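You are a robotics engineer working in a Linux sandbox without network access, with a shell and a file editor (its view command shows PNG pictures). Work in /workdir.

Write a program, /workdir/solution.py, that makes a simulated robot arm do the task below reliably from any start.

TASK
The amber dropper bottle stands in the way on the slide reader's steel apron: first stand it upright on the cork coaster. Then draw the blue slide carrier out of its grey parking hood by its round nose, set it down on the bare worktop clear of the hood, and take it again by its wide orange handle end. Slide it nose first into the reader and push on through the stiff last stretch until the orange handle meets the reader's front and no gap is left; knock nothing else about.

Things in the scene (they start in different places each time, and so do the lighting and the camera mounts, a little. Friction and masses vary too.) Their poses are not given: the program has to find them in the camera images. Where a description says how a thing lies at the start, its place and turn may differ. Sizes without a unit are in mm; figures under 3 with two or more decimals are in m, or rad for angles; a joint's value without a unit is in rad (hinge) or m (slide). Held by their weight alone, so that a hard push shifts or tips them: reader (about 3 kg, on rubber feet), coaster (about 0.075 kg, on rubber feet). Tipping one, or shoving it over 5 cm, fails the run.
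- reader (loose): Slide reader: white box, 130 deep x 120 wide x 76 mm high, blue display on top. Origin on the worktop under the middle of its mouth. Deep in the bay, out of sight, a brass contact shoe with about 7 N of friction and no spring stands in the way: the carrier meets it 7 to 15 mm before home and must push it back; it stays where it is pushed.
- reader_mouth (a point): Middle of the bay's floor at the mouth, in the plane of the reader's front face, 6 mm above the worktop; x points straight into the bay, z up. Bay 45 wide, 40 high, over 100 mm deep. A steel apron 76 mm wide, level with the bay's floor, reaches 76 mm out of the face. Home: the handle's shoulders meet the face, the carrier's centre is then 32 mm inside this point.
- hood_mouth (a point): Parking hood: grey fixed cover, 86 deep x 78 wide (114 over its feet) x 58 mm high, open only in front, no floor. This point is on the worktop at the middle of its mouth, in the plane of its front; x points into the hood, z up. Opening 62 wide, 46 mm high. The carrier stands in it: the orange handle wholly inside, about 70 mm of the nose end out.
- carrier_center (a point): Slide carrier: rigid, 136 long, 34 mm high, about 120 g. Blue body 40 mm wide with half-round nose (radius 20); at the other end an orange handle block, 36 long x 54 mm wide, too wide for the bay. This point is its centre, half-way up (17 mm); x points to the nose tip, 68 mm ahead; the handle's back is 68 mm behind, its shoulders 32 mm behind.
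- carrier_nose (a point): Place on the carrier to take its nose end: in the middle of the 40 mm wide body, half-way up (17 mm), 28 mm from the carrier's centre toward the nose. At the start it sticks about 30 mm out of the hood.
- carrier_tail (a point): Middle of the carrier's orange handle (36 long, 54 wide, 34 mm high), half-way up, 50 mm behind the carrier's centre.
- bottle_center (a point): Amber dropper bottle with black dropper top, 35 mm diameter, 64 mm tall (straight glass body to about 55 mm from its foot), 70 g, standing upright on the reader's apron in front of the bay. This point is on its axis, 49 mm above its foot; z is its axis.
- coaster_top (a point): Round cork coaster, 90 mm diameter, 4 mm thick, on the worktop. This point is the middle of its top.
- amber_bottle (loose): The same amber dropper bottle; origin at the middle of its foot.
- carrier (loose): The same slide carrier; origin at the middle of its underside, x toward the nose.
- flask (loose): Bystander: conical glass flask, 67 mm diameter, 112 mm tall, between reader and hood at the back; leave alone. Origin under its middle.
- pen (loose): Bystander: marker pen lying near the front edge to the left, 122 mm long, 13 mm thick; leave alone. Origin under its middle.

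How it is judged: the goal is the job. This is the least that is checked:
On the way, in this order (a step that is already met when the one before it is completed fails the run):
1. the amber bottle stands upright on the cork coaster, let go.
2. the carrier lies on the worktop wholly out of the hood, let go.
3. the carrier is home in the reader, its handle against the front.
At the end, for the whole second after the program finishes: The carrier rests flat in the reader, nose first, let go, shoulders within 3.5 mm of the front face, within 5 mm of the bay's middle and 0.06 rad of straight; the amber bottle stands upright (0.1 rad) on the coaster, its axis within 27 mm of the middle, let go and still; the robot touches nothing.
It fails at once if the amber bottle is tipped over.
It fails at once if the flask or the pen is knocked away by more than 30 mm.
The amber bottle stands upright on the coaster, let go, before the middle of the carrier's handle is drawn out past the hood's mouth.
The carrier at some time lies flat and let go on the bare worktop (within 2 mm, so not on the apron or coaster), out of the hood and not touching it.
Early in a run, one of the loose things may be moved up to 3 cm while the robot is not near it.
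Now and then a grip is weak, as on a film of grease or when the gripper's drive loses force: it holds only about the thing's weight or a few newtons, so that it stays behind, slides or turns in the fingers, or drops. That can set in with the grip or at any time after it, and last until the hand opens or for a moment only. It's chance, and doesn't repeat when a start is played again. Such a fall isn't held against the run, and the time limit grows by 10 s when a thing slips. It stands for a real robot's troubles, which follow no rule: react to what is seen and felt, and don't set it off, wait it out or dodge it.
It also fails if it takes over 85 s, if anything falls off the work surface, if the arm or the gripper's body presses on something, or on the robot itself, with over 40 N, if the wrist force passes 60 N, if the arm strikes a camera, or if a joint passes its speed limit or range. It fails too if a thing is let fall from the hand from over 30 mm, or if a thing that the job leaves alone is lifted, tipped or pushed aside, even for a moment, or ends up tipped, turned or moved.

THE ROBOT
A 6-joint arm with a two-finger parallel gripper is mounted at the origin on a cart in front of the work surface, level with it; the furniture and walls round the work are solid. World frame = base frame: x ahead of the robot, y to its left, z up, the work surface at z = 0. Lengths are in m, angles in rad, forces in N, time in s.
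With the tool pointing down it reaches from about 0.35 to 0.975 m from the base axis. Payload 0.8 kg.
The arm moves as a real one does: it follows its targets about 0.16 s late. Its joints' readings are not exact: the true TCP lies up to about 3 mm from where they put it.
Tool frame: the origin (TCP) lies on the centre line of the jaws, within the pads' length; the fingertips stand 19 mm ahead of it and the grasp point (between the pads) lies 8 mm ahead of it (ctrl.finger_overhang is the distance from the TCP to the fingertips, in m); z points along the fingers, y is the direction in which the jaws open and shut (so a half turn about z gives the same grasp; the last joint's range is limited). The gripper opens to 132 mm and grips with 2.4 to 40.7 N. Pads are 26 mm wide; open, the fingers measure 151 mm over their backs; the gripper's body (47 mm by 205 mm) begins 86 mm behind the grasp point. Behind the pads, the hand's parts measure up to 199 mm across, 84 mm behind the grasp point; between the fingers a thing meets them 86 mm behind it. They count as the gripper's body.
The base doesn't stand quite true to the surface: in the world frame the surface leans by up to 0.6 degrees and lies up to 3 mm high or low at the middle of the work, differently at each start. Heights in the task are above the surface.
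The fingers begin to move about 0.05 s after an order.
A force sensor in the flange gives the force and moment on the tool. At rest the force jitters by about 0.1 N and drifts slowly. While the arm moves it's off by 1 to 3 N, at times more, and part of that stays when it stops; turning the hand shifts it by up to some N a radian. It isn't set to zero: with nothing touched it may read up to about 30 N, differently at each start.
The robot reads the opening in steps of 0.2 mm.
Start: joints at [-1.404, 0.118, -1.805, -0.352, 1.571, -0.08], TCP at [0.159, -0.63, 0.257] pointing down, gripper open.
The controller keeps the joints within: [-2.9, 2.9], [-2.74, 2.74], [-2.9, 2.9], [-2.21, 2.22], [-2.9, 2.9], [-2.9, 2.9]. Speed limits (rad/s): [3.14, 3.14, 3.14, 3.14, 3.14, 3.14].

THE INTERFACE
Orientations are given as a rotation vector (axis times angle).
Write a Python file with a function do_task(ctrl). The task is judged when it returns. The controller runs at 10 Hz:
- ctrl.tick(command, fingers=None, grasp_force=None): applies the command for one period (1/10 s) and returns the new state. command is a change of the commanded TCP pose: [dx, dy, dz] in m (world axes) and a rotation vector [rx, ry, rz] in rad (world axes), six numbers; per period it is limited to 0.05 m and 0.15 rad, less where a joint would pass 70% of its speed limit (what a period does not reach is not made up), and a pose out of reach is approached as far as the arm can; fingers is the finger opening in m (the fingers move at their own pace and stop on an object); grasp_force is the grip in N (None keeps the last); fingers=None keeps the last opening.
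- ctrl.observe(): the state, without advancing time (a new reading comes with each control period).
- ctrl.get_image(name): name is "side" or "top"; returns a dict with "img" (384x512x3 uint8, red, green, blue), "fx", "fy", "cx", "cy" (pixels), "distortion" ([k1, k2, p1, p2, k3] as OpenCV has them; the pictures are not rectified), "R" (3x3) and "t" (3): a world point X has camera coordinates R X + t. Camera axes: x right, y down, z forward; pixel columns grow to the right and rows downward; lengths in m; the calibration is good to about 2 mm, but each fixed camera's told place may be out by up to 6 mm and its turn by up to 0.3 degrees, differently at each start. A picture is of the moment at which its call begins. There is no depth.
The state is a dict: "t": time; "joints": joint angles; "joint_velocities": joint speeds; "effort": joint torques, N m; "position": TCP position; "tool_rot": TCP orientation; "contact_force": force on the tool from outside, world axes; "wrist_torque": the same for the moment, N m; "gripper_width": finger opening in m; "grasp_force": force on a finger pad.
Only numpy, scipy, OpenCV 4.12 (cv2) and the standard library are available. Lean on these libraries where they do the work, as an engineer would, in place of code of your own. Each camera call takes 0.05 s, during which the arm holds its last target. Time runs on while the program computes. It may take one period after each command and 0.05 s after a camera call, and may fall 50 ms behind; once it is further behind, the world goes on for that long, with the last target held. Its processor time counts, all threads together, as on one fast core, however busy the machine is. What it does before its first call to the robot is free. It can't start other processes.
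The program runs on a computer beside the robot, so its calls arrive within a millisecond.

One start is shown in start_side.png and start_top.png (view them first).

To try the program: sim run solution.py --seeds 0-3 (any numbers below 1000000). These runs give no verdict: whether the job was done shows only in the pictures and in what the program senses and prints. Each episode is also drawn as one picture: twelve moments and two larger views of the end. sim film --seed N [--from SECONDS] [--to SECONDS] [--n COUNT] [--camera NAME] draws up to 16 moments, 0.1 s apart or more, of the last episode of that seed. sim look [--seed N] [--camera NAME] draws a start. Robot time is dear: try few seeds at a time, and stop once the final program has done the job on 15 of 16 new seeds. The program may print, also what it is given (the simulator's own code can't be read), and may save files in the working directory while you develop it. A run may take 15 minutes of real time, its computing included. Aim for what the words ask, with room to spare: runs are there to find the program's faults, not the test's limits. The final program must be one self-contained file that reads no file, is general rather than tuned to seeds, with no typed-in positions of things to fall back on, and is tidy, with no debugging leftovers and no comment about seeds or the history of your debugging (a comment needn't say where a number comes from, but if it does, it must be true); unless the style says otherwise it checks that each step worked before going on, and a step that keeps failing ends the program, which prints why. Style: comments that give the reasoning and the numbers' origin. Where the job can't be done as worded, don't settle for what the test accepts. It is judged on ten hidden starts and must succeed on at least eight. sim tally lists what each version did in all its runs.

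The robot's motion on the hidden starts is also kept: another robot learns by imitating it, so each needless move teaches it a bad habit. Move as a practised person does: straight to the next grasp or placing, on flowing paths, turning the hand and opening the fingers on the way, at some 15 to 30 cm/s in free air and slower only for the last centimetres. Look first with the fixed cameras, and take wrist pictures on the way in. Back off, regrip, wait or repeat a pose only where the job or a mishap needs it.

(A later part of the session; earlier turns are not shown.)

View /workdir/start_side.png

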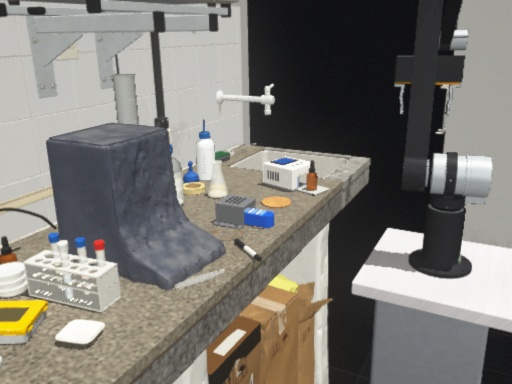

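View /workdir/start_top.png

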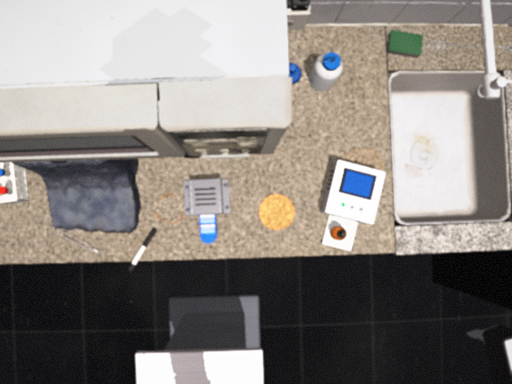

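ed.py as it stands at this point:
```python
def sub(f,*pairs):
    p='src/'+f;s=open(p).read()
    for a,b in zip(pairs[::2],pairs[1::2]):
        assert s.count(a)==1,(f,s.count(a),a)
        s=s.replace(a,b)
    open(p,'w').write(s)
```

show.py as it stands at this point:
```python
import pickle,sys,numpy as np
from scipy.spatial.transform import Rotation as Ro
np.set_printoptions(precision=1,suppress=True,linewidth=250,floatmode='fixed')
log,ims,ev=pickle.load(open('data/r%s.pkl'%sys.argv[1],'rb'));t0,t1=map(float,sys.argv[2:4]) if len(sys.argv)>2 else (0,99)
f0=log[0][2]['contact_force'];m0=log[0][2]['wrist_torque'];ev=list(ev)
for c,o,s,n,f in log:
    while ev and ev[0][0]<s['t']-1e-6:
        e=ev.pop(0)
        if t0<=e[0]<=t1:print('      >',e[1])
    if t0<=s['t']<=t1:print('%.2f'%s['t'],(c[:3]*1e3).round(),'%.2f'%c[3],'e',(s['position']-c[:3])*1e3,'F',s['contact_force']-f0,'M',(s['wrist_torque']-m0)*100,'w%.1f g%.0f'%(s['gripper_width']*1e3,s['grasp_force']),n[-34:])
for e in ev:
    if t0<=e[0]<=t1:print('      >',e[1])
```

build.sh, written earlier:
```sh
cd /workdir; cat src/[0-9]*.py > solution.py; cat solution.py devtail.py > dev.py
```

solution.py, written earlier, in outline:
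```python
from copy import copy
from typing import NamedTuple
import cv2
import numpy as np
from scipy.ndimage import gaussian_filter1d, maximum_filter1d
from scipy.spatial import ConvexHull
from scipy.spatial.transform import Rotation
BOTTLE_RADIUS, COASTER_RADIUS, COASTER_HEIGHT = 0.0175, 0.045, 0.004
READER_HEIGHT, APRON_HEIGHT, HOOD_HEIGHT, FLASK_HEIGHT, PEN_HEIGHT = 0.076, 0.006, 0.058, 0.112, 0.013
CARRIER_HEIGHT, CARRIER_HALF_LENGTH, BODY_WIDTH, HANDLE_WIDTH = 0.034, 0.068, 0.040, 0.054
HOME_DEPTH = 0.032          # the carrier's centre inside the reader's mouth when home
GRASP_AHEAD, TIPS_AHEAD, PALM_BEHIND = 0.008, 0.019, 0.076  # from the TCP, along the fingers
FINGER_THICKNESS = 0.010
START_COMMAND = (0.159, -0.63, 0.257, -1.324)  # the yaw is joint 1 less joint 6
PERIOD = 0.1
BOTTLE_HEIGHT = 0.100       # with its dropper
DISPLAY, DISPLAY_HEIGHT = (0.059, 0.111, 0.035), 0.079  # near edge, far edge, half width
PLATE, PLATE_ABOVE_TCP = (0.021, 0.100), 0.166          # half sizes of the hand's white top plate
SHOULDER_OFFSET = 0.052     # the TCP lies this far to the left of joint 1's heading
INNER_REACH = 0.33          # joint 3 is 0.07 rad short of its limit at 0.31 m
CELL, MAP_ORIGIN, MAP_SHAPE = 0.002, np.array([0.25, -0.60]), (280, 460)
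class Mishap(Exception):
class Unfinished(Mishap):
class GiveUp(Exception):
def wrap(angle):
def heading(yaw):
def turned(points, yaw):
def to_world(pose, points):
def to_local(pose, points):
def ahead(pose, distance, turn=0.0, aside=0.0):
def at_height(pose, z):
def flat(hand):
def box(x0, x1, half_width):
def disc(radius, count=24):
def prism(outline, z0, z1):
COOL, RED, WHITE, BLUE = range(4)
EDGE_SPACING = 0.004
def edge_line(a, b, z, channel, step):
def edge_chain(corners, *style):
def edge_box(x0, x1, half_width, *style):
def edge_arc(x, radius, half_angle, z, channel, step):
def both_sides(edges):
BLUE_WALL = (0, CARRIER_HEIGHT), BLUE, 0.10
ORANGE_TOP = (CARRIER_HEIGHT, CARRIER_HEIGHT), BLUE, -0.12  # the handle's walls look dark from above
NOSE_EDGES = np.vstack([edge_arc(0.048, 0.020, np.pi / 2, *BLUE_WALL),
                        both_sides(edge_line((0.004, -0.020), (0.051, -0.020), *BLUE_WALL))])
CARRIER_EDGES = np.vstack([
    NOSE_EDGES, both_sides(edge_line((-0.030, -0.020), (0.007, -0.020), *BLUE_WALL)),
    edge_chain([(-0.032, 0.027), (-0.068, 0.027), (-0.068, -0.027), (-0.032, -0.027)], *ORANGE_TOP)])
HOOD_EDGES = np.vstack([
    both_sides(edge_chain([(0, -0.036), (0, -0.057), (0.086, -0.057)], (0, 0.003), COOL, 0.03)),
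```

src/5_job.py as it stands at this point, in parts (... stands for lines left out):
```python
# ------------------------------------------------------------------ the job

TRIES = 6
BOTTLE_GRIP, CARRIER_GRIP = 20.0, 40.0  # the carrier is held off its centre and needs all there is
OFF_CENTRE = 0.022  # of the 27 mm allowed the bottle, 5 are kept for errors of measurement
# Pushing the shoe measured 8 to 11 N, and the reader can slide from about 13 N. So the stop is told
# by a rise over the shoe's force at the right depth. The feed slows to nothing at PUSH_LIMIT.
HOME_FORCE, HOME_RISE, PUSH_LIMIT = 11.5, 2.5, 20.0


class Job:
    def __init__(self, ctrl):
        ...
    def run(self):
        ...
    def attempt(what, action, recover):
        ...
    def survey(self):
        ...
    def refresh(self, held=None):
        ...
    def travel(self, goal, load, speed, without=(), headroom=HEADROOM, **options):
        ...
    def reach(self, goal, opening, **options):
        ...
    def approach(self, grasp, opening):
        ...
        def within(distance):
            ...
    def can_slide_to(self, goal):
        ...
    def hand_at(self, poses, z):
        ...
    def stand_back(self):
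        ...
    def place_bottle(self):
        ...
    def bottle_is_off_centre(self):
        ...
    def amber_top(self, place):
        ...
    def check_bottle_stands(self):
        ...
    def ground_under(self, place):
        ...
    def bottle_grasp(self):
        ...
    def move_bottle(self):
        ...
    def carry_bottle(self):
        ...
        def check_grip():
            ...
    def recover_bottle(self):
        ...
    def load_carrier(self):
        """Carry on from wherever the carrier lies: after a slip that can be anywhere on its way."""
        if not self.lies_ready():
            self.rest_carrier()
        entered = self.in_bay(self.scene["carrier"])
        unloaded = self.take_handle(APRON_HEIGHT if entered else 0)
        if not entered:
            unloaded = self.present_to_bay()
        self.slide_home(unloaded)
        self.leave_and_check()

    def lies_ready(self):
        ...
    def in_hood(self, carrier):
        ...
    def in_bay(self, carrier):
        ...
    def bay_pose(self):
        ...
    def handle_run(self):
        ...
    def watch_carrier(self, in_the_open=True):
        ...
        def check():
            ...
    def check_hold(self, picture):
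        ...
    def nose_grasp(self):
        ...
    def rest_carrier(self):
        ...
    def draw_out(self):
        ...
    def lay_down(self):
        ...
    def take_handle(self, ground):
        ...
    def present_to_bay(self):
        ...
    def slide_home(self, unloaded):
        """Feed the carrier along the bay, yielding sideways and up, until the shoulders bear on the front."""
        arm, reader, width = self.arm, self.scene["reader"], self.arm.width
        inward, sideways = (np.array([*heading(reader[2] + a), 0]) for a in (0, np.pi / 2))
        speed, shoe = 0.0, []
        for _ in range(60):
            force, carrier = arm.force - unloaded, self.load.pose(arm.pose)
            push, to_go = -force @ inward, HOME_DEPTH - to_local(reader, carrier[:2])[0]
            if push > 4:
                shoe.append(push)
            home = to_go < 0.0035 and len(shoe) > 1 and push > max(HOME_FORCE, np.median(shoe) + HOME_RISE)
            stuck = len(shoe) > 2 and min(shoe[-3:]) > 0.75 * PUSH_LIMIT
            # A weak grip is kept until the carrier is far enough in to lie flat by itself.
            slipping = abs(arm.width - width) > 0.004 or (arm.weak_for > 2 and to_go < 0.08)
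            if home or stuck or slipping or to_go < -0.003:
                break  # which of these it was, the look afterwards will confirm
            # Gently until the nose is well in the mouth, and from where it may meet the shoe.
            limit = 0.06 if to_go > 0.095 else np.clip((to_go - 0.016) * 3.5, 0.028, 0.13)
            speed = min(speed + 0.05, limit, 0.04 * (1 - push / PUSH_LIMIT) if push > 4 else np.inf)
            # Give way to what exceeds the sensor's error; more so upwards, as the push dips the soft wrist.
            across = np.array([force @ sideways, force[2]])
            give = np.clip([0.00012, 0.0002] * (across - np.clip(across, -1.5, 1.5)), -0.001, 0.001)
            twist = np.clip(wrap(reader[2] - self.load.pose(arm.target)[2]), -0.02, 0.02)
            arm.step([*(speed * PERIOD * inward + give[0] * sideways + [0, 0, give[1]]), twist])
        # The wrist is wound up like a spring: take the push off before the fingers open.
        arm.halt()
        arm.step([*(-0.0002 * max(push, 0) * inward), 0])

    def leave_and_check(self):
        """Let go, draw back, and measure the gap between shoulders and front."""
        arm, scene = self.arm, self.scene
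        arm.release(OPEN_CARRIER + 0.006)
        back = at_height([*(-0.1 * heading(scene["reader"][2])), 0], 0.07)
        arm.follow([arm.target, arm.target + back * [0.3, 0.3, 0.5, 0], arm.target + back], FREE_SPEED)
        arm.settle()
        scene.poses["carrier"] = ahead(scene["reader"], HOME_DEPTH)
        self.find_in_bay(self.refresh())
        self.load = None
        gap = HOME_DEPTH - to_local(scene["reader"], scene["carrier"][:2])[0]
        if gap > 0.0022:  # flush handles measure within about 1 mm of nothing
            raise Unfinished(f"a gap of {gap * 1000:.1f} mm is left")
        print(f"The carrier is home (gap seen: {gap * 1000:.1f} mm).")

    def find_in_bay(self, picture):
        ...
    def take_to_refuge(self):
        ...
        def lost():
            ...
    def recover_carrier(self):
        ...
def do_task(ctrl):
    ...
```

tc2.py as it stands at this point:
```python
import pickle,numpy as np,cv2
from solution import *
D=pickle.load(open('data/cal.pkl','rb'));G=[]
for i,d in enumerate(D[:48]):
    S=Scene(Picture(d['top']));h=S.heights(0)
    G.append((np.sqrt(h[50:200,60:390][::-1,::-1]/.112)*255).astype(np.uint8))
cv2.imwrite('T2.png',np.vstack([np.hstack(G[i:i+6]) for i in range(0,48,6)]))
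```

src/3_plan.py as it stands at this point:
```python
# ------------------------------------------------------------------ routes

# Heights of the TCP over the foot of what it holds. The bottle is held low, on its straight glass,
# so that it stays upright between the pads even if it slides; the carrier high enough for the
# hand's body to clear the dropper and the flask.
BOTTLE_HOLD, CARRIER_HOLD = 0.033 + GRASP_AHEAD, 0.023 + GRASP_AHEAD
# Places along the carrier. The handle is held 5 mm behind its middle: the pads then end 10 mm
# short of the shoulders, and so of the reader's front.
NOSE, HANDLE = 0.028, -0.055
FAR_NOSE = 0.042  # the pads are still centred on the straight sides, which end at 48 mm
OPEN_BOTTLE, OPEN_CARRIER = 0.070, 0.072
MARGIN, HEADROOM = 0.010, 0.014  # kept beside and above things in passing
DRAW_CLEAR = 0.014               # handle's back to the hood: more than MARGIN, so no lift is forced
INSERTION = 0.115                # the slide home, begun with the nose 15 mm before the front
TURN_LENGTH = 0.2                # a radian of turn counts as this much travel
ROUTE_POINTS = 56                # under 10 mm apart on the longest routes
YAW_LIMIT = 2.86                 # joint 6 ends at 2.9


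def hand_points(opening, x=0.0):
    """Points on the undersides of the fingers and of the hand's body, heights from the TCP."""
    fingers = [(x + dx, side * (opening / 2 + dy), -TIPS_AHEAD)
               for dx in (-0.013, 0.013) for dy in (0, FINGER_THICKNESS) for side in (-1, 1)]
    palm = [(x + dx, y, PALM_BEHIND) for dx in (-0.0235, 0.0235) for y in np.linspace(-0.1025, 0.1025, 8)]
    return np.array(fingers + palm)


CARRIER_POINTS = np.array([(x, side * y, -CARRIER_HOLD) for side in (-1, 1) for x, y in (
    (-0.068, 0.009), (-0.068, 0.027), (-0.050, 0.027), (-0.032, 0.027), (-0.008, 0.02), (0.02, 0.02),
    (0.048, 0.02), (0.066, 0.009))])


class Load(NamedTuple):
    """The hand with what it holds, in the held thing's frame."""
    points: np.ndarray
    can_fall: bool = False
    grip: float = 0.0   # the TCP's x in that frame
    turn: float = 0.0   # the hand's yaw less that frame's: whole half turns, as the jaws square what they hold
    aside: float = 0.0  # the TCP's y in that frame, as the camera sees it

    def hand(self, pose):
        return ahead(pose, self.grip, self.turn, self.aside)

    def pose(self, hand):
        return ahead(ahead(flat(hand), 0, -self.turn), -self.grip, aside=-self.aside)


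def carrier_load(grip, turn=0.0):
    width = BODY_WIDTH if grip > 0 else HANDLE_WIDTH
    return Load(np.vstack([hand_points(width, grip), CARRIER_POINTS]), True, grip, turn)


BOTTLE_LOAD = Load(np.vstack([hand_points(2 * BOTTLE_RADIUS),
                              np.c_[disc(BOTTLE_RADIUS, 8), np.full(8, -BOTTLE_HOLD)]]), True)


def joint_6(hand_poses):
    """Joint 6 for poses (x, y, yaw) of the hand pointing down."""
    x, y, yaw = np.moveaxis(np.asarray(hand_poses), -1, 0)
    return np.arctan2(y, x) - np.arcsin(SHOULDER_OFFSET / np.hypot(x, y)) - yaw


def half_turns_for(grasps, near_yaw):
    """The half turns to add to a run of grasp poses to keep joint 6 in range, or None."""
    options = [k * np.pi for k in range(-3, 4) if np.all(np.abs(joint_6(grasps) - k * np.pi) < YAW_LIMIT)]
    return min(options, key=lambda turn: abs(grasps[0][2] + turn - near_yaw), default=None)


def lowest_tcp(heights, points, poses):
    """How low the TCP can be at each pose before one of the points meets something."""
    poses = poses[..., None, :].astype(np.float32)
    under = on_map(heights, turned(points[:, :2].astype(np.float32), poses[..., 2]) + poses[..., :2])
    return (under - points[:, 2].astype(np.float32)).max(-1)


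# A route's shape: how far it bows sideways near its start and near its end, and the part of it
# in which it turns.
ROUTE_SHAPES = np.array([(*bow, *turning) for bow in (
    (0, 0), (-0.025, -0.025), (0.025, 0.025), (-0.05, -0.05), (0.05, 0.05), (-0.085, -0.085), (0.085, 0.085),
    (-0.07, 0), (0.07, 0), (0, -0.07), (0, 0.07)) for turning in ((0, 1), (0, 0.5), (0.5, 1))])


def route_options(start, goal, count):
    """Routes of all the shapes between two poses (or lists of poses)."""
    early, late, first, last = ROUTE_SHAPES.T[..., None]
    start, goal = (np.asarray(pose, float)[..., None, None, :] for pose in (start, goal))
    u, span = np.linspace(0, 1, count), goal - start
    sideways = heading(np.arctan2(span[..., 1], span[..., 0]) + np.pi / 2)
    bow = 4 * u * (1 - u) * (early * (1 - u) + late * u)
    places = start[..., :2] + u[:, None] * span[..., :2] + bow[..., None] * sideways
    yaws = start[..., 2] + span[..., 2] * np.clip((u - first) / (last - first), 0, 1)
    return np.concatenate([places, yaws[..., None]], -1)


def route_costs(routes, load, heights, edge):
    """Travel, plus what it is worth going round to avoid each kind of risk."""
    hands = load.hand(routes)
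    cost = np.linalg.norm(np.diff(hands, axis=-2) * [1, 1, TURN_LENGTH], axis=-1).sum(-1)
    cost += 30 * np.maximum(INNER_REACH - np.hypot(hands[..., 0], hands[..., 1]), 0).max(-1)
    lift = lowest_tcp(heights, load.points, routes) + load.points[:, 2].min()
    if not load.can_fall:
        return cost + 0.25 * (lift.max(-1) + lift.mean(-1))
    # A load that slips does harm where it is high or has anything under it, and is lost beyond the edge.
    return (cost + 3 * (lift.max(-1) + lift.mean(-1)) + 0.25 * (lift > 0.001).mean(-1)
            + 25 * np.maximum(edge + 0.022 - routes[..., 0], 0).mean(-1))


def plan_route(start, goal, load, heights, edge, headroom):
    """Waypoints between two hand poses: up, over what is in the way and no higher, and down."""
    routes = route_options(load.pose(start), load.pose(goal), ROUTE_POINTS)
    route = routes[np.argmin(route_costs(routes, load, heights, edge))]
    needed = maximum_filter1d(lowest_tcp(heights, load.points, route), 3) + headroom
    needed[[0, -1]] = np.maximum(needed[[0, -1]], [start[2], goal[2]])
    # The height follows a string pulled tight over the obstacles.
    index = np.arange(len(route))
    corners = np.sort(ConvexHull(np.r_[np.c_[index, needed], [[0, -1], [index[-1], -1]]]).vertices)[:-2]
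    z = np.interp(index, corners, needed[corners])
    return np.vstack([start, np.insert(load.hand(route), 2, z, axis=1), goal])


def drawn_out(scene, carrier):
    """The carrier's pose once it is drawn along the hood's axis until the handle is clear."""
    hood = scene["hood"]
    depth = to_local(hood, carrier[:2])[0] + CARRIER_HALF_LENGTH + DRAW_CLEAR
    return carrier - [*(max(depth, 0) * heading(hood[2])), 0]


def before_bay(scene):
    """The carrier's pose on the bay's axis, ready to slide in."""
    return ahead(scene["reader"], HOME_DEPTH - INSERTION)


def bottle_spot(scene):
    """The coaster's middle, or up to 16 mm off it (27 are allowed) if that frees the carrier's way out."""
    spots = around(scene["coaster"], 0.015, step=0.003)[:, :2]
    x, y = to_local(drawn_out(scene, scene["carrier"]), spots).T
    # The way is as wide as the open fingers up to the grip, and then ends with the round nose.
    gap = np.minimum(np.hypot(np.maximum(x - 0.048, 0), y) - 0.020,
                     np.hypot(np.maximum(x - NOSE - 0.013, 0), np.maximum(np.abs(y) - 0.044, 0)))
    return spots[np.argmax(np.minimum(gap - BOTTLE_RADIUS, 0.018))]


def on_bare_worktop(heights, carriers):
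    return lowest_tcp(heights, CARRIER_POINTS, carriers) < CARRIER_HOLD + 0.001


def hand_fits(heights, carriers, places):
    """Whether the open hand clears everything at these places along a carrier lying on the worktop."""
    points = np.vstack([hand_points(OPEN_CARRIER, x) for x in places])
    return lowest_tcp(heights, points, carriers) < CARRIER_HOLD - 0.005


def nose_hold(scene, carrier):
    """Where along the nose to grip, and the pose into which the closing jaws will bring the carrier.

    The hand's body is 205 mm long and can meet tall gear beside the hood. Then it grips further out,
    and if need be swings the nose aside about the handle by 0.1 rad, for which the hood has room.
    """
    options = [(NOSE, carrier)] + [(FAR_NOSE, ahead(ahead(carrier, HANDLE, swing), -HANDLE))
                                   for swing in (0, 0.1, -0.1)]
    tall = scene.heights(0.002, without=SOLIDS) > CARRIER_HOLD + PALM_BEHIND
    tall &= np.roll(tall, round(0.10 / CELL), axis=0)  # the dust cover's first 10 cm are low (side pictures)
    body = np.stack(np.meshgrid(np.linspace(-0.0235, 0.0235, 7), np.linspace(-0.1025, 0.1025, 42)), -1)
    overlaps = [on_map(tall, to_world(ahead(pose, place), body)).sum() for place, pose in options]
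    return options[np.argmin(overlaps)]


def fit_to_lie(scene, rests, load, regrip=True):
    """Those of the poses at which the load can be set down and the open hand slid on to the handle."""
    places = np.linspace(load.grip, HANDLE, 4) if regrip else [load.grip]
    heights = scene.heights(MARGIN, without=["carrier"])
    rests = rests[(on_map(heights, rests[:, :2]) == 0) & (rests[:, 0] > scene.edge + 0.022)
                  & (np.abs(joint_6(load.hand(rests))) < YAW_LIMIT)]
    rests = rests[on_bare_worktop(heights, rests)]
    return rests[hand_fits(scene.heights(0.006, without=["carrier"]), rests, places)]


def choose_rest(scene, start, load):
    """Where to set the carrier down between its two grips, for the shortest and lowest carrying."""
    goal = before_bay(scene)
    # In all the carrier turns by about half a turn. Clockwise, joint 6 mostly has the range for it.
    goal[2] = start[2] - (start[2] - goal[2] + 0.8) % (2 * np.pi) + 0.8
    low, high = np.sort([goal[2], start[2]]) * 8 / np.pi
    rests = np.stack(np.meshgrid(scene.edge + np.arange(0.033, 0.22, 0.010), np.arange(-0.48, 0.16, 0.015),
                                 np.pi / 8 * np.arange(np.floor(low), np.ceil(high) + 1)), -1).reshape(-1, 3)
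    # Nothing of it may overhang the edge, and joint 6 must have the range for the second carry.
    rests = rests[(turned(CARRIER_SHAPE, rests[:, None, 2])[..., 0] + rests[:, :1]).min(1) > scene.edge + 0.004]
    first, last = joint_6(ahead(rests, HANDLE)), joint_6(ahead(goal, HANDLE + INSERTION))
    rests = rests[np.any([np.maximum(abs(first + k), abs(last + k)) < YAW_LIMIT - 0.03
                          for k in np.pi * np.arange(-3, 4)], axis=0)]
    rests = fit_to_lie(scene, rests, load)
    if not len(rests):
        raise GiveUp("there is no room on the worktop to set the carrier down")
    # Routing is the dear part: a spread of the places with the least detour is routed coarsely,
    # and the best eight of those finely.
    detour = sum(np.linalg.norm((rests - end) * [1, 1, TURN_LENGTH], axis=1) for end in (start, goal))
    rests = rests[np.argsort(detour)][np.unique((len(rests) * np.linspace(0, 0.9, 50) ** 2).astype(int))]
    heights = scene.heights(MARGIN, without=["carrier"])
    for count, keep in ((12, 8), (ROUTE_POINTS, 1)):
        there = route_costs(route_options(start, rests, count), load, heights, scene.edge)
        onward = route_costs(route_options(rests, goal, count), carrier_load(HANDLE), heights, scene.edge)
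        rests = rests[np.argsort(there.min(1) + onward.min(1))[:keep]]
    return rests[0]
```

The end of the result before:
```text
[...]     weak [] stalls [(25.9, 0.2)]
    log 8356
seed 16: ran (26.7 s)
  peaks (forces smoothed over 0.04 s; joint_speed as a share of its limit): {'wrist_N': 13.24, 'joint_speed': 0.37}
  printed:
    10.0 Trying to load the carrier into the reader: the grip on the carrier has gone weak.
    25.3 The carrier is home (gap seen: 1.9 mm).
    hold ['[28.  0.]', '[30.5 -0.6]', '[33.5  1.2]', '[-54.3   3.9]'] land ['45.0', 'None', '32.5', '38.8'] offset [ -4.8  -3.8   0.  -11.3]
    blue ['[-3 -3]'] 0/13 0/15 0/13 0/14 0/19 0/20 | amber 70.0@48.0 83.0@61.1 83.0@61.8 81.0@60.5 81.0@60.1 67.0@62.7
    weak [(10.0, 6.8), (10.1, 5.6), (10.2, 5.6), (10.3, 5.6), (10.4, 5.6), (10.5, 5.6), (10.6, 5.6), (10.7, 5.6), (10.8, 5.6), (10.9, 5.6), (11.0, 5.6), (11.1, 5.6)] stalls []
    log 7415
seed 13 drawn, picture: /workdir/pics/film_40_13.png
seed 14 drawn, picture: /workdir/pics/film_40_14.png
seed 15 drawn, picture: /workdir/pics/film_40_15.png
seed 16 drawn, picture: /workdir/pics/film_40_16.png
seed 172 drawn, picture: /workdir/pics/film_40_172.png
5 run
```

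```bash
cd /workdir && cat > pz.py <<'E'
import pickle,sys,cv2,numpy as np
from solution import *
T=[]
for t in sys.argv[1:]:
    log,ims,ev=pickle.load(open('data/r%s.pkl'%t,'rb'))
    P=lambda k:np.array([e[1] for e in ev if k in e[1]][-1].split('] [')[1].split(']')[0].split(),float)/1e3
    rd=P('READER');c=P('CARRIER');g=float([e[1] for e in ev if e[1].startswith('check_hold')][-1].split('[')[1].split()[0])/1e3
    L=[l for l in log if 'slide_home' in l[3]];f0=np.array(L[3][2]['contact_force']);h=heading(rd[2])
    print(t,'gap %.1f yaw %.0f'%((HOME_DEPTH-to_local(rd,c[:2])[0])*1e3,wrap(c[2]-rd[2])*1e3),' '.join('%.1f:%.1f'%((HOME_DEPTH-to_local(rd,np.array(l[2]['position'][:2])+l[1][:2])[0]+g)*1e3,-(np.array(l[2]['contact_force'])-f0)[:2]@h) for l in L[-10:]))
    p=Picture(ims[-2][2]);p.channels=ims[-2][2]['img'][...,::-1].astype(np.float32)
    u=np.array([*h,0]);v=np.array([h[1],-h[0],0])
    o=p.resample(np.array([*rd[:2],.04])+.03*u-.05*v,-u*.00025,v*.00025,(400,400))[0].astype(np.uint8)
    cv2.line(o,(0,120),(40,120),(0,0,255));cv2.line(o,(0,264),(80,264),(0,0,255));T.append(o)
cv2.imwrite('T.png',np.hstack(T))
E
python3 pz.py 3019 1896 7415 8504 0765 8356 8428 4263 5452 7664; python3 pz.py 3019 1896 7415 8504 0765 >/dev/null
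```

View /workdir/T.png

```text
3019 gap 2.2 yaw 4 16.3:-0.8 14.4:8.7 11.7:8.5 9.3:8.5 7.2:9.1 5.0:8.7 3.0:9.2 2.3:13.2 2.1:12.7 2.1:12.1
1896 gap 2.1 yaw 4 15.0:7.9 12.8:8.4 10.6:8.3 8.6:9.1 6.7:9.0 4.9:8.1 3.1:8.3 1.7:11.6 1.6:12.1 1.7:10.3
7415 gap 2.1 yaw -23 10.8:-0.2 10.0:3.0 9.9:8.8 7.5:8.6 5.2:8.6 3.1:8.0 1.7:10.0 1.2:11.6 0.8:12.4 0.9:9.7
8504 gap 2.1 yaw 30 10.9:-1.2 8.4:0.9 8.3:3.7 7.6:7.7 5.1:7.4 2.7:8.1 0.5:6.9 -0.2:11.1 -0.3:11.7 -0.2:9.5
0765 gap 0.4 yaw -5 16.3:4.6 16.0:7.8 13.3:7.6 10.9:8.0 8.5:8.0 6.2:8.3 3.9:7.8 2.7:13.0 1.1:8.0 1.2:4.9
8356 gap 0.8 yaw -5 12.5:6.4 10.8:7.9 8.8:8.7 7.0:8.8 5.3:8.2 3.6:8.8 1.6:7.8 0.8:11.4 0.6:12.7 0.6:9.6
8428 gap -0.3 yaw 4 11.5:-0.8 10.3:3.3 9.7:7.8 7.2:7.6 5.0:7.5 3.1:7.6 1.6:10.5 1.4:11.4 1.3:12.2 1.4:9.2
4263 gap 0.6 yaw -5 13.2:3.3 13.0:8.7 10.3:7.6 7.9:7.8 5.5:8.2 3.2:7.9 0.9:8.1 0.3:16.8 0.2:17.4 0.3:16.4
5452 gap -1.1 yaw 5 10.4:3.5 10.3:6.3 9.8:11.1 7.3:10.5 5.2:10.4 3.5:10.7 1.8:9.8 0.9:13.1 0.8:14.2 0.9:10.3
7664 gap -0.4 yaw -11 16.2:-1.2 10.9:-1.8 9.8:3.2 9.0:7.6 6.4:7.9 4.3:8.0 2.7:8.5 2.4:11.5 2.3:11.5 2.3:8.7
```

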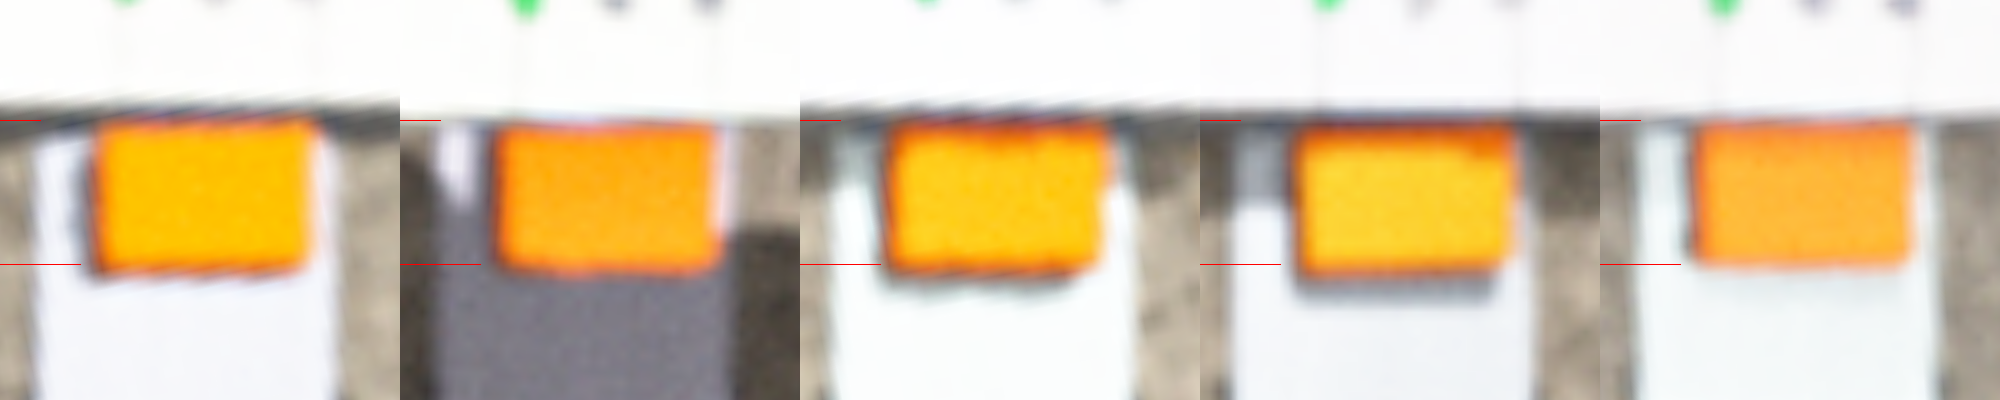

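```bash
cd /workdir && python3 - <<'E'
from ed import sub
sub('5_job.py','''        self.slide_home(unloaded)
        self.leave_and_check()
''','''        self.leave_and_check(felt_home=self.slide_home(unloaded))
''','to_go < 0.0035 and','to_go < 0.004 and','''        arm.step([*(-0.0002 * max(push, 0) * inward), 0])
''','''        arm.step([*(-0.0002 * max(push, 0) * inward), 0])
        return home
''','def leave_and_check(self):','def leave_and_check(self, felt_home):',
'''        if gap > 0.0022:  # flush handles measure within about 1 mm of nothing
''','''        # A pixel is over 2 mm here: handles pushed to a hard stop measured from -1.6 to 2.2 mm.
        if gap > (0.003 if felt_home else 0.001):
''','''"""Feed the carrier along the bay, yielding sideways and up, until the shoulders bear on the front."""''','''"""Feed the carrier along the bay, yielding sideways and up; says whether the stop was felt."""''',
'''                break  # which of these it was, the look afterwards will confirm
''','''                break  # the look afterwards tells whether it needs another push
''')
E
sh build.sh; cat > tl.py <<'E'
import pickle,numpy as np
from solution import *
D=pickle.load(open('data/cal.pkl','rb'));A=[]
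for i,d in enumerate(D):
    S=Scene(Picture(d['top']));b=to_local(S['reader'],bottle_spot(S))*1e3
    A.append([np.hypot(max(-151-b[0],0),max(abs(b[1])-49,0))-17.5,*b,i+92])
print(np.round(sorted(A)[:8]))
E
python3 tl.py
```

```text
[[ -18. -150.   45.  151.]
 [ -18. -150.   39.  239.]
 [  -8. -159.   53.  113.]
 [  -7. -162.   15.  140.]
 [  -3. -166.   44.  111.]
 [  -1. -161.   62.  161.]
 [  -0. -115.   66.  237.]
 [   5. -144.   72.  221.]]
```

```bash
cd /workdir && python3 - <<'E'
from ed import sub
s=open('src/3_plan.py').read();a=s.index('def before_bay');b=s.index('def on_bare_worktop')
s=s[:a]+'''def lane_room(scene, places, standoff):
    """Room between a bottle at these places and the lane swept by the carrier and the fingers on its handle."""
    x, y = to_local(scene["reader"], places).T
    behind = -x - 2 * CARRIER_HALF_LENGTH - standoff
    beside = np.abs(y) - HANDLE_WIDTH / 2 - FINGER_THICKNESS
    return np.hypot(np.maximum(behind, 0), np.maximum(beside, 0)) - BOTTLE_RADIUS


def before_bay(scene):
    """The carrier's pose on the bay's axis, ready to slide in: closer up if the bottle crowds the lane."""
    crowded = lane_room(scene, scene["bottle"][:2], STANDOFF) < MARGIN
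    return ahead(scene["reader"], -CARRIER_HALF_LENGTH - (CLOSE_STANDOFF if crowded else STANDOFF))


def bottle_spot(scene):
    """The coaster's middle, or up to 19 mm off it (27 are allowed) if that makes way for the carrier."""
    spots = around(scene["coaster"], 0.018, step=0.002)[:, :2]
    x, y = to_local(drawn_out(scene, scene["carrier"]), spots).T
    # The way out of the hood is as wide as the open fingers up to the grip, and then ends with the round nose.
    way_out = np.minimum(np.hypot(np.maximum(x - 0.048, 0), y) - 0.020,
                         np.hypot(np.maximum(x - NOSE - 0.013, 0), np.maximum(np.abs(y) - 0.044, 0)))
    room = np.minimum(way_out - BOTTLE_RADIUS, lane_room(scene, spots, STANDOFF))
    return spots[np.argmax(np.minimum(room, MARGIN + 0.008))]


'''+s[b:];open('src/3_plan.py','w').write(s)
sub('3_plan.py','''INSERTION = 0.115                # the slide home, begun with the nose 15 mm before the front
''','''STANDOFF, CLOSE_STANDOFF = 0.015, 0.007  # nose to the reader's front when the slide home begins
INSERTION = STANDOFF + CARRIER_HALF_LENGTH + HOME_DEPTH
''')
sub('5_job.py','OFF_CENTRE = 0.022  # of the 27 mm allowed the bottle, 5 are kept','OFF_CENTRE = 0.024  # of the 27 mm allowed the bottle, 3 are kept',
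'''heading(scene["reader"][2])), 0], 0.07)
        arm.follow([arm.target, arm.target + back * [0.3, 0.3, 0.5, 0], arm.target + back], FREE_SPEED)''',
'''heading(scene["reader"][2])), 0], 0.1)  # ends above the bottle
        arm.follow([arm.target, arm.target + back * [0.3, 0.3, 0.5, 0], arm.target + back], FREE_SPEED)''')
E
sh build.sh; cat > tl.py <<'E'
import pickle,numpy as np
from solution import *
np.set_printoptions(suppress=True)
D=pickle.load(open('data/cal.pkl','rb'));A=[]
for i,d in enumerate(D):
    S=Scene(Picture(d['top']));b=bottle_spot(S)
    x,y=to_local(drawn_out(S,S['carrier']),b);w=min(np.hypot(max(x-.048,0),y)-.02,np.hypot(max(x-NOSE-.013,0),max(abs(y)-.03,0)))-.0175
    A.append(np.array([lane_room(S,b,.015),lane_room(S,b,.007),w,*to_local(S['reader'],S['coaster'][:2]),np.linalg.norm(b-S['coaster'][:2]),(i+92)/1e3])*1e3)
A=np.round(A);print(A[np.argsort(A[:,0])[:9]],A[np.argsort(A[:,2])[:6]],(A[:,5]>0).mean(),sep='\n')
E
python3 tl.py
```

```text
[[   3.    3.  122. -150.   39.   19.  239.]
 [   9.   12.  173. -150.   45.   19.  151.]
 [  12.   20.  102. -162.   15.   19.  140.]
 [  18.   23.  237. -159.   53.   18.  113.]
 [  18.   25.  126. -166.   44.   19.  111.]
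 [  18.   26.  145. -176.   16.   11.  119.]
 [  18.   18.  188. -115.   66.    6.  237.]
 [  19.   23.  141. -161.   62.   10.  161.]
 [  19.   19.  151. -144.   72.    2.  221.]]
[[  37.   37.   11. -108.  109.   19.  108.]
 [ 147.  147.   26.  -91.  201.    2.  106.]
 [ 193.  193.   32.    3.  248.    2.  199.]
 [  56.   56.   33.  -94.  110.    0.  208.]
 [  58.   58.   45. -105.  113.    0.  135.]
 [  90.   92.   47. -171.  142.    0.  233.]]
0.08108108108108109
```

```bash
cd /workdir && python3 - <<'E'
from ed import sub
sub('3_plan.py','''    room = np.minimum(way_out - BOTTLE_RADIUS, lane_room(scene, spots, STANDOFF))
    return spots[np.argmax(np.minimum(room, MARGIN + 0.008))]''','''    room = np.minimum(way_out - BOTTLE_RADIUS, lane_room(scene, spots, CLOSE_STANDOFF))
    return spots[np.argmax(np.minimum(room, 2 * MARGIN + 0.003))]  # the nearest spot with room enough''')
E
sh build.sh; python3 tl.py; sim run dev.py --seeds 239,151,140
```

```text
[[   0.    8.  139. -150.   39.   19.  239.]
 [   8.   12.  174. -150.   45.   19.  151.]
 [  12.   20.  102. -162.   15.   19.  140.]
 [  15.   23.  148. -176.   16.    8.  119.]
 [  16.   23.  123. -166.   44.   17.  111.]
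 [  18.   24.  242. -159.   53.   18.  113.]
 [  19.   23.  142. -161.   62.   10.  161.]
 [  23.   23.  147. -144.   72.    6.  221.]
 [  23.   23.  185. -115.   66.   12.  237.]]
[[  37.   37.   11. -108.  109.   19.  108.]
 [ 144.  144.   30.  -91.  201.    6.  106.]
 [  55.   55.   34.  -94.  110.    2.  208.]
 [ 188.  188.   38.    3.  248.    6.  199.]
 [  58.   58.   45. -105.  113.    0.  135.]
 [  90.   92.   47. -171.  142.    0.  233.]]
0.08783783783783784
seed 239: ran (25.2 s, 0.05 s of it while the program computed)
  peaks (forces smoothed over 0.04 s; joint_speed as a share of its limit): {'wrist_N': 13.46, 'joint_speed': 0.37}
  printed:
    23.8 The carrier is home (gap seen: 1.0 mm).
    hold ['[26.2  0.3]', '[26.2  2.6]', '[-52.1   0.1]'] land ['45.3', '30.8', '40.2'] offset [  0.9  -5.3   0.  -14.8]
    blue ['[-1  1]'] 0/13 0/15 0/15 0/65 0/119 0/119 0/30 | amber 59.0@47.9 71.0@59.5 73.0@61.4 71.0@60.4 68.0@57.1 57.0@61.6
    weak [] stalls [(6.3, 0.2), (19.4, 0.2)]
    log 8109
seed 151: ran (31.75 s, 0.05 s of it while the program computed)
  peaks (forces smoothed over 0.04 s; joint_speed as a share of its limit): {'wrist_N': 16.17, 'joint_speed': 0.33}
  printed:
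    30.4 The carrier is home (gap seen: 1.4 mm).
    hold ['[26.8  0.1]', '[26.9  2.3]', '[-51.5  -1.4]'] land ['44.4', '45.7', '32.1', '40.5'] offset [ -3.7   2.    0.  -11. ]
    blue ['[-2 -1]'] 0/13 0/12 0/12 0/50 0/78 0/88 | amber 64.0@47.5 77.0@59.4 78.0@61.7 77.0@61.1 76.0@60.2 61.0@60.1 60.0@45.8 69.0@54.2 62.0@62.1
    weak [] stalls []
    log 1014
seed 140: ran (23.95 s, 0.05 s of it while the program computed)
  peaks (forces smoothed over 0.04 s; joint_speed as a share of its limit): {'wrist_N': 15.93, 'joint_speed': 0.38}
  printed:
    22.6 The carrier is home (gap seen: -0.3 mm).
    hold ['[27.9  0.6]', '[28.7  1.5]', '[-51.2   2.5]'] land ['46.0', '31.6', '39.4'] offset [-3.5  1.5  0.  -8.7]
    blue ['[-2  0]'] 0/13 0/18 0/71 0/63 0/20 | amber 60.0@47.6 70.0@57.2 74.0@61.8 73.0@60.8 72.0@59.8 60.0@62.6
    weak [] stalls [(17.8, 0.2)]
    log 9377
seed 140 drawn, picture: /workdir/pics/film_43_140.png
seed 151 drawn, picture: /workdir/pics/film_43_151.png
seed 239 drawn, picture: /workdir/pics/film_43_239.png
3 run
```

```bash
cd /workdir && for t in 8109 1014 9377; do python3 show.py $t 0 40 | grep "BOTTLE\|COASTER\|READER\|touch_down [0-9]" | cut -c1-110 | awk '{k=$3; if(k!=""){v=$4 $5 $6}; print}' | grep -v "seen 0.0" | tail -n 22 | grep -v READER; echo; done; python3 show.py 8109 18.4 21.2 | cut -c1-130;  sim film --seed 239 --from 18 --to 22 --n 8
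```

```text
      > touch_down 45.3
      > fit ['COASTER_EDGES'] [ 456.5 -279.5    0. ] d[ 1.  -0.4 -0. ] sup 1.00 seen 0.37
      > fit ['COASTER_EDGES'] [ 456.4 -279.4    0. ] d[ 0.9 -0.3 -0. ] sup 1.00 seen 0.31
      > fit ['COASTER_EDGES'] [ 456.  -279.5    0. ] d[ 0.5 -0.5  0. ] sup 1.00 seen 1.00
      > fit ['BOTTLE_EDGES'] [ 437.2 -273.7 -163.9] d[ 0.4 -1.8  0. ] sup 1.00 seen 1.00
      > fit ['COASTER_EDGES'] [ 455.9 -279.6    0. ] d[-0.1 -0.   0. ] sup 1.00 seen 1.00
      > fit ['BOTTLE_EDGES'] [ 437.3 -273.7 -163.9] d[ 0.1 -0.   0. ] sup 0.96 seen 1.00
      > touch_down 30.8
      > fit ['COASTER_EDGES'] [ 455.9 -279.5    0. ] d[ 0.   0.1 -0. ] sup 1.00 seen 1.00
      > fit ['BOTTLE_EDGES'] [ 437.3 -273.7 -163.9] d[0.  0.1 0. ] sup 1.00 seen 1.00
      > fit ['COASTER_EDGES'] [ 454.8 -280.1    0. ] d[-1.1 -0.6  0. ] sup 1.00 seen 0.14
      > fit ['BOTTLE_EDGES'] [ 435.9 -273.2 -163.9] d[-1.4  0.4  0. ] sup 1.00 seen 0.17
      > touch_down 40.2
      > fit ['COASTER_EDGES'] [ 455.6 -279.3    0. ] d[-0.3  0.2  0. ] sup 0.91 seen 0.16
      > fit ['BOTTLE_EDGES'] [ 433.6 -272.8 -163.9] d[-3.8  0.8  0. ] sup 1.00 seen 0.25

      > fit ['COASTER_EDGES'] [ 463.1 -295.3    0. ] d[ 0.3 -0.5  0. ] sup 1.00 seen 0.11
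      > fit ['COASTER_EDGES'] [ 462.9 -294.     0. ] d[0.1 0.9 0. ] sup 1.00 seen 0.34
      > touch_down 45.7
      > fit ['COASTER_EDGES'] [ 463.3 -294.4    0. ] d[0.4 0.5 0. ] sup 1.00 seen 0.34
      > fit ['COASTER_EDGES'] [ 462.8 -294.6    0. ] d[-0.   0.3  0. ] sup 1.00 seen 0.64
      > fit ['BOTTLE_EDGES'] [ 437.1 -301.1  -38.7] d[ 5.2 -0.8  0. ] sup 0.23 seen 0.54
      > fit ['COASTER_EDGES'] [ 462.8 -294.4    0. ] d[-0.1  0.5  0. ] sup 1.00 seen 1.00
      > fit ['BOTTLE_EDGES'] [ 447.2 -289.2  -38.7] d[ 3.3 -1.   0. ] sup 0.83 seen 1.00
      > touch_down 32.1
      > fit ['COASTER_EDGES'] [ 462.8 -294.4    0. ] d[ 0. -0. -0.] sup 1.00 seen 1.00
      > fit ['BOTTLE_EDGES'] [ 447.3 -289.   -38.7] d[0.  0.2 0. ] sup 0.83 seen 1.00
      > fit ['COASTER_EDGES'] [ 462.9 -293.6    0. ] d[ 0.1  0.8 -0. ] sup 1.00 seen 0.16
      > fit ['BOTTLE_EDGES'] [ 448.6 -289.8  -38.7] d[ 1.3 -0.8 -0. ] sup 1.00 seen 0.25
      > touch_down 40.5
      > fit ['COASTER_EDGES'] [ 462.8 -293.8    0. ] d[-0.   0.6 -0. ] sup 1.00 seen 0.21
      > fit ['BOTTLE_EDGES'] [ 447.9 -289.5  -38.7] d[ 0.7 -0.6  0. ] sup 1.00 seen 0.46

      > fit ['COASTER_EDGES'] [ 437.  -247.3    0. ] d[ 0.9 -0.   0. ] sup 1.00 seen 0.31
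      > touch_down 46.0
      > fit ['COASTER_EDGES'] [ 436.4 -247.4    0. ] d[ 0.3 -0.1  0. ] sup 1.00 seen 0.36
      > fit ['COASTER_EDGES'] [ 436.3 -247.1   -0. ] d[ 0.2  0.2 -0. ] sup 1.00 seen 0.87
      > fit ['BOTTLE_EDGES'] [ 428.7 -250.5 -245.8] d[ 1.7 -3.7 -0. ] sup 1.00 seen 1.00
      > fit ['COASTER_EDGES'] [ 436.4 -247.2   -0. ] d[ 0.1 -0.1  0. ] sup 1.00 seen 1.00
      > fit ['BOTTLE_EDGES'] [ 429.  -250.4 -245.8] d[ 0.3  0.1 -0. ] sup 1.00 seen 1.00
      > touch_down 31.6
      > fit ['COASTER_EDGES'] [ 436.4 -247.3   -0. ] d[ 0. -0.  0.] sup 1.00 seen 1.00
      > fit ['BOTTLE_EDGES'] [ 428.9 -250.2 -245.8] d[-0.2  0.2 -0. ] sup 0.96 seen 1.00
      > fit ['COASTER_EDGES'] [ 436.9 -246.5   -0. ] d[ 0.5  0.7 -0. ] sup 1.00 seen 0.10
      > fit ['BOTTLE_EDGES'] [ 437.7 -215.8 -245.8] d[ 0.8 -1.5 -0. ] sup 0.71 seen 0.29
      > touch_down 39.4
      > fit ['COASTER_EDGES'] [ 436.6 -246.7   -0. ] d[ 0.2  0.6 -0. ] sup 1.00 seen 0.21
      > fit ['BOTTLE_EDGES'] [ 425.8 -217.6 -245.8] d[ 4.9  0.6 -0. ] sup 0.45 seen 0.46

18.40 [ 455.0 -294.0  149.0] -3.27 e [-19.3   1.2   1.9] F [ 2.5  1.5 -1.4] M [33.5 21.9 24.2] w53.9 g40 rrier/present_to_bay/trav
18.50 [ 458.0 -295.0  141.0] -3.28 e [-14.2  -1.4   8.5] F [ 2.8  1.2 -0.5] M [36.1 19.2 23.4] w53.9 g40 rrier/present_to_bay/trav
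      > blue_below 0/119
18.65 [ 458.0 -296.0  125.0] -3.29 e [-8.4 -3.9 16.5] F [ 2.0  2.0 -1.2] M [35.4 25.1 23.6] w53.9 g40 rrier/present_to_bay/travel/
18.75 [ 458.0 -296.0  104.0] -3.29 e [-2.9 -4.7 29.0] F [ 1.9  1.2 -0.5] M [38.2 23.4 23.0] w53.9 g40 rrier/present_to_bay/travel/
18.85 [ 458.0 -296.0   84.0] -3.29 e [ 2.4 -6.4 36.0] F [2.1 1.7 1.0] M [34.9 15.5 24.0] w53.9 g40 rrier/present_to_bay/travel/fol
18.95 [ 458.0 -296.0   69.0] -3.29 e [ 2.1 -5.7 31.4] F [ 1.7  1.7 -0.5] M [39.1 23.4 24.3] w53.9 g40 rrier/present_to_bay/travel/
19.05 [ 458.0 -296.0   58.0] -3.29 e [ 1.9 -5.3 25.0] F [ 2.8  2.9 -1.9] M [39.7 20.7 24.2] w53.9 g40 rrier/present_to_bay/travel/
19.15 [ 458.0 -296.0   51.0] -3.29 e [ 2.5 -5.8 19.4] F [ 1.4  2.4 -2.3] M [38.8 16.9 22.7] w53.9 g40 rrier/present_to_bay/travel/
19.25 [ 458.0 -296.0   49.0] -3.29 e [ 1.9 -5.4 12.2] F [ 2.5  2.2 -1.2] M [37.9 17.4 23.6] w53.9 g40 rrier/present_to_bay/travel/
      > blue_below 0/30
      > fit ['PLATE_EDGES'] [  459.5  -304.9 -3308.9] d[-1.6  1.7  7.2] sup 0.97 seen 0.93
      > fit ['READER_EDGES'] [ 588.9 -321.5 -184.5] d[  0.3   1.8 -18.9] sup 0.88 seen 0.79
      > fit ['COASTER_EDGES'] [ 454.8 -280.1    0. ] d[-1.1 -0.6  0. ] sup 1.00 seen 0.14
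      > fit ['BOTTLE_EDGES'] [ 435.9 -273.2 -163.9] d[-1.4  0.4  0. ] sup 1.00 seen 0.17
      > fit ['CARRIER_EDGES'] [ 513.7 -316.2 -180.5] d[-6.8  1.4 -5.9] sup 0.93 seen 0.48
      > check_hold [-52.1   0.1]
19.45 [ 459.0 -294.0   46.0] -3.29 e [-0.7 -3.9  5.8] F [ 1.9  1.1 -0.9] M [38.7 21.5 23.8] w53.9 g40 load_carrier/present_to_bay/
19.55 [ 461.0 -293.0   42.0] -3.30 e [-1.4 -4.1  7.0] F [ 2.2  1.1 -0.8] M [36.7 21.3 23.3] w53.9 g40 load_carrier/present_to_bay/
19.65 [ 462.0 -292.0   40.0] -3.31 e [-1.4 -2.3  4.8] F [ 2.2  2.2 -1.9] M [40.1 21.8 23.8] w53.9 g40 load_carrier/present_to_bay/
19.75 [ 462.0 -292.0   38.0] -3.31 e [-0.5 -0.8  3.3] F [ 2.0  0.8 -1.9] M [37.9 18.6 23.0] w53.9 g40 arrier/present_to_bay/w/touc
19.85 [ 462.0 -292.0   37.0] -3.31 e [ 1.0 -0.8  4.0] F [ 2.1  1.7 -0.1] M [36.9 10.8 23.7] w53.9 g40 arrier/present_to_bay/w/touc
19.95 [ 462.0 -292.0   36.0] -3.31 e [ 2.0 -0.8  4.6] F [2.0 1.3 0.8] M [32.9  5.5 23.0] w53.9 g40 arrier/present_to_bay/w/touch_d
20.05 [ 462.0 -292.0   40.0] -3.31 e [ 2.5 -0.8 -0.5] F [0.9 1.9 1.8] M [30.6  2.9 22.7] w53.9 g40 arrier/present_to_bay/w/touch_d
      > touch_down 40.2
20.15 [ 462.0 -292.0   42.0] -3.31 e [ 2.6 -0.7 -2.4] F [2.4 1.4 2.0] M [ 15.7 -17.4  21.3] w53.9 g40 load_carrier/present_to_bay
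20.25 [ 467.0 -293.0   43.0] -3.31 e [-3.0  1.1 -2.6] F [2.3 0.9 2.2] M [ 16.8 -24.6  20.6] w53.9 g40 load_carrier/slide_home
20.35 [ 473.0 -294.0   43.0] -3.31 e [-8.9  2.6 -2.9] F [2.1 1.5 3.8] M [ 12.6 -22.4  15.8] w53.9 g40 load_carrier/slide_home
20.45 [ 479.0 -295.0   44.0] -3.31 e [-12.1   3.3  -2.6] F [0.2 0.8 1.7] M [30.5  0.1 22.6] w53.9 g40 load_carrier/slide_home
20.55 [ 484.0 -296.0   44.0] -3.31 e [-12.0   4.3  -2.3] F [1.5 1.5 0.6] M [36.4  7.3 24.0] w53.9 g40 load_carrier/slide_home
20.65 [ 490.0 -297.0   44.0] -3.31 e [-11.7   3.8  -2.0] F [ 1.4  2.1 -0.6] M [38.5 15.2 24.1] w53.9 g40 load_carrier/slide_home
20.75 [ 501.0 -299.0   44.0] -3.31 e [-16.3   3.1  -1.7] F [ 1.9  1.8 -0.7] M [41.4 17.7 24.6] w53.9 g40 load_carrier/slide_home
20.85 [ 514.0 -302.0   44.0] -3.31 e [-19.9   2.4  -1.2] F [ 2.4  0.9 -1.1] M [37.7 22.1 23.4] w53.9 g40 load_carrier/slide_home
20.95 [ 527.0 -304.0   44.0] -3.31 e [-20.3   3.5  -1.3] F [ 2.3  1.5 -0.5] M [41.0 20.9 23.9] w53.9 g40 load_carrier/slide_home
21.05 [ 539.0 -306.0   44.0] -3.31 e [-20.1   3.0  -0.6] F [ 1.8  3.2 -0.4] M [37.6 20.8 23.4] w53.9 g40 load_carrier/slide_home
21.15 [ 551.0 -308.0   44.0] -3.31 e [-18.6   2.8  -0.6] F [ 2.1  0.8 -1.8] M [39.3 20.7 23.8] w53.9 g40 load_carrier/slide_home
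picture: /workdir/pics/part_2_239.png
```

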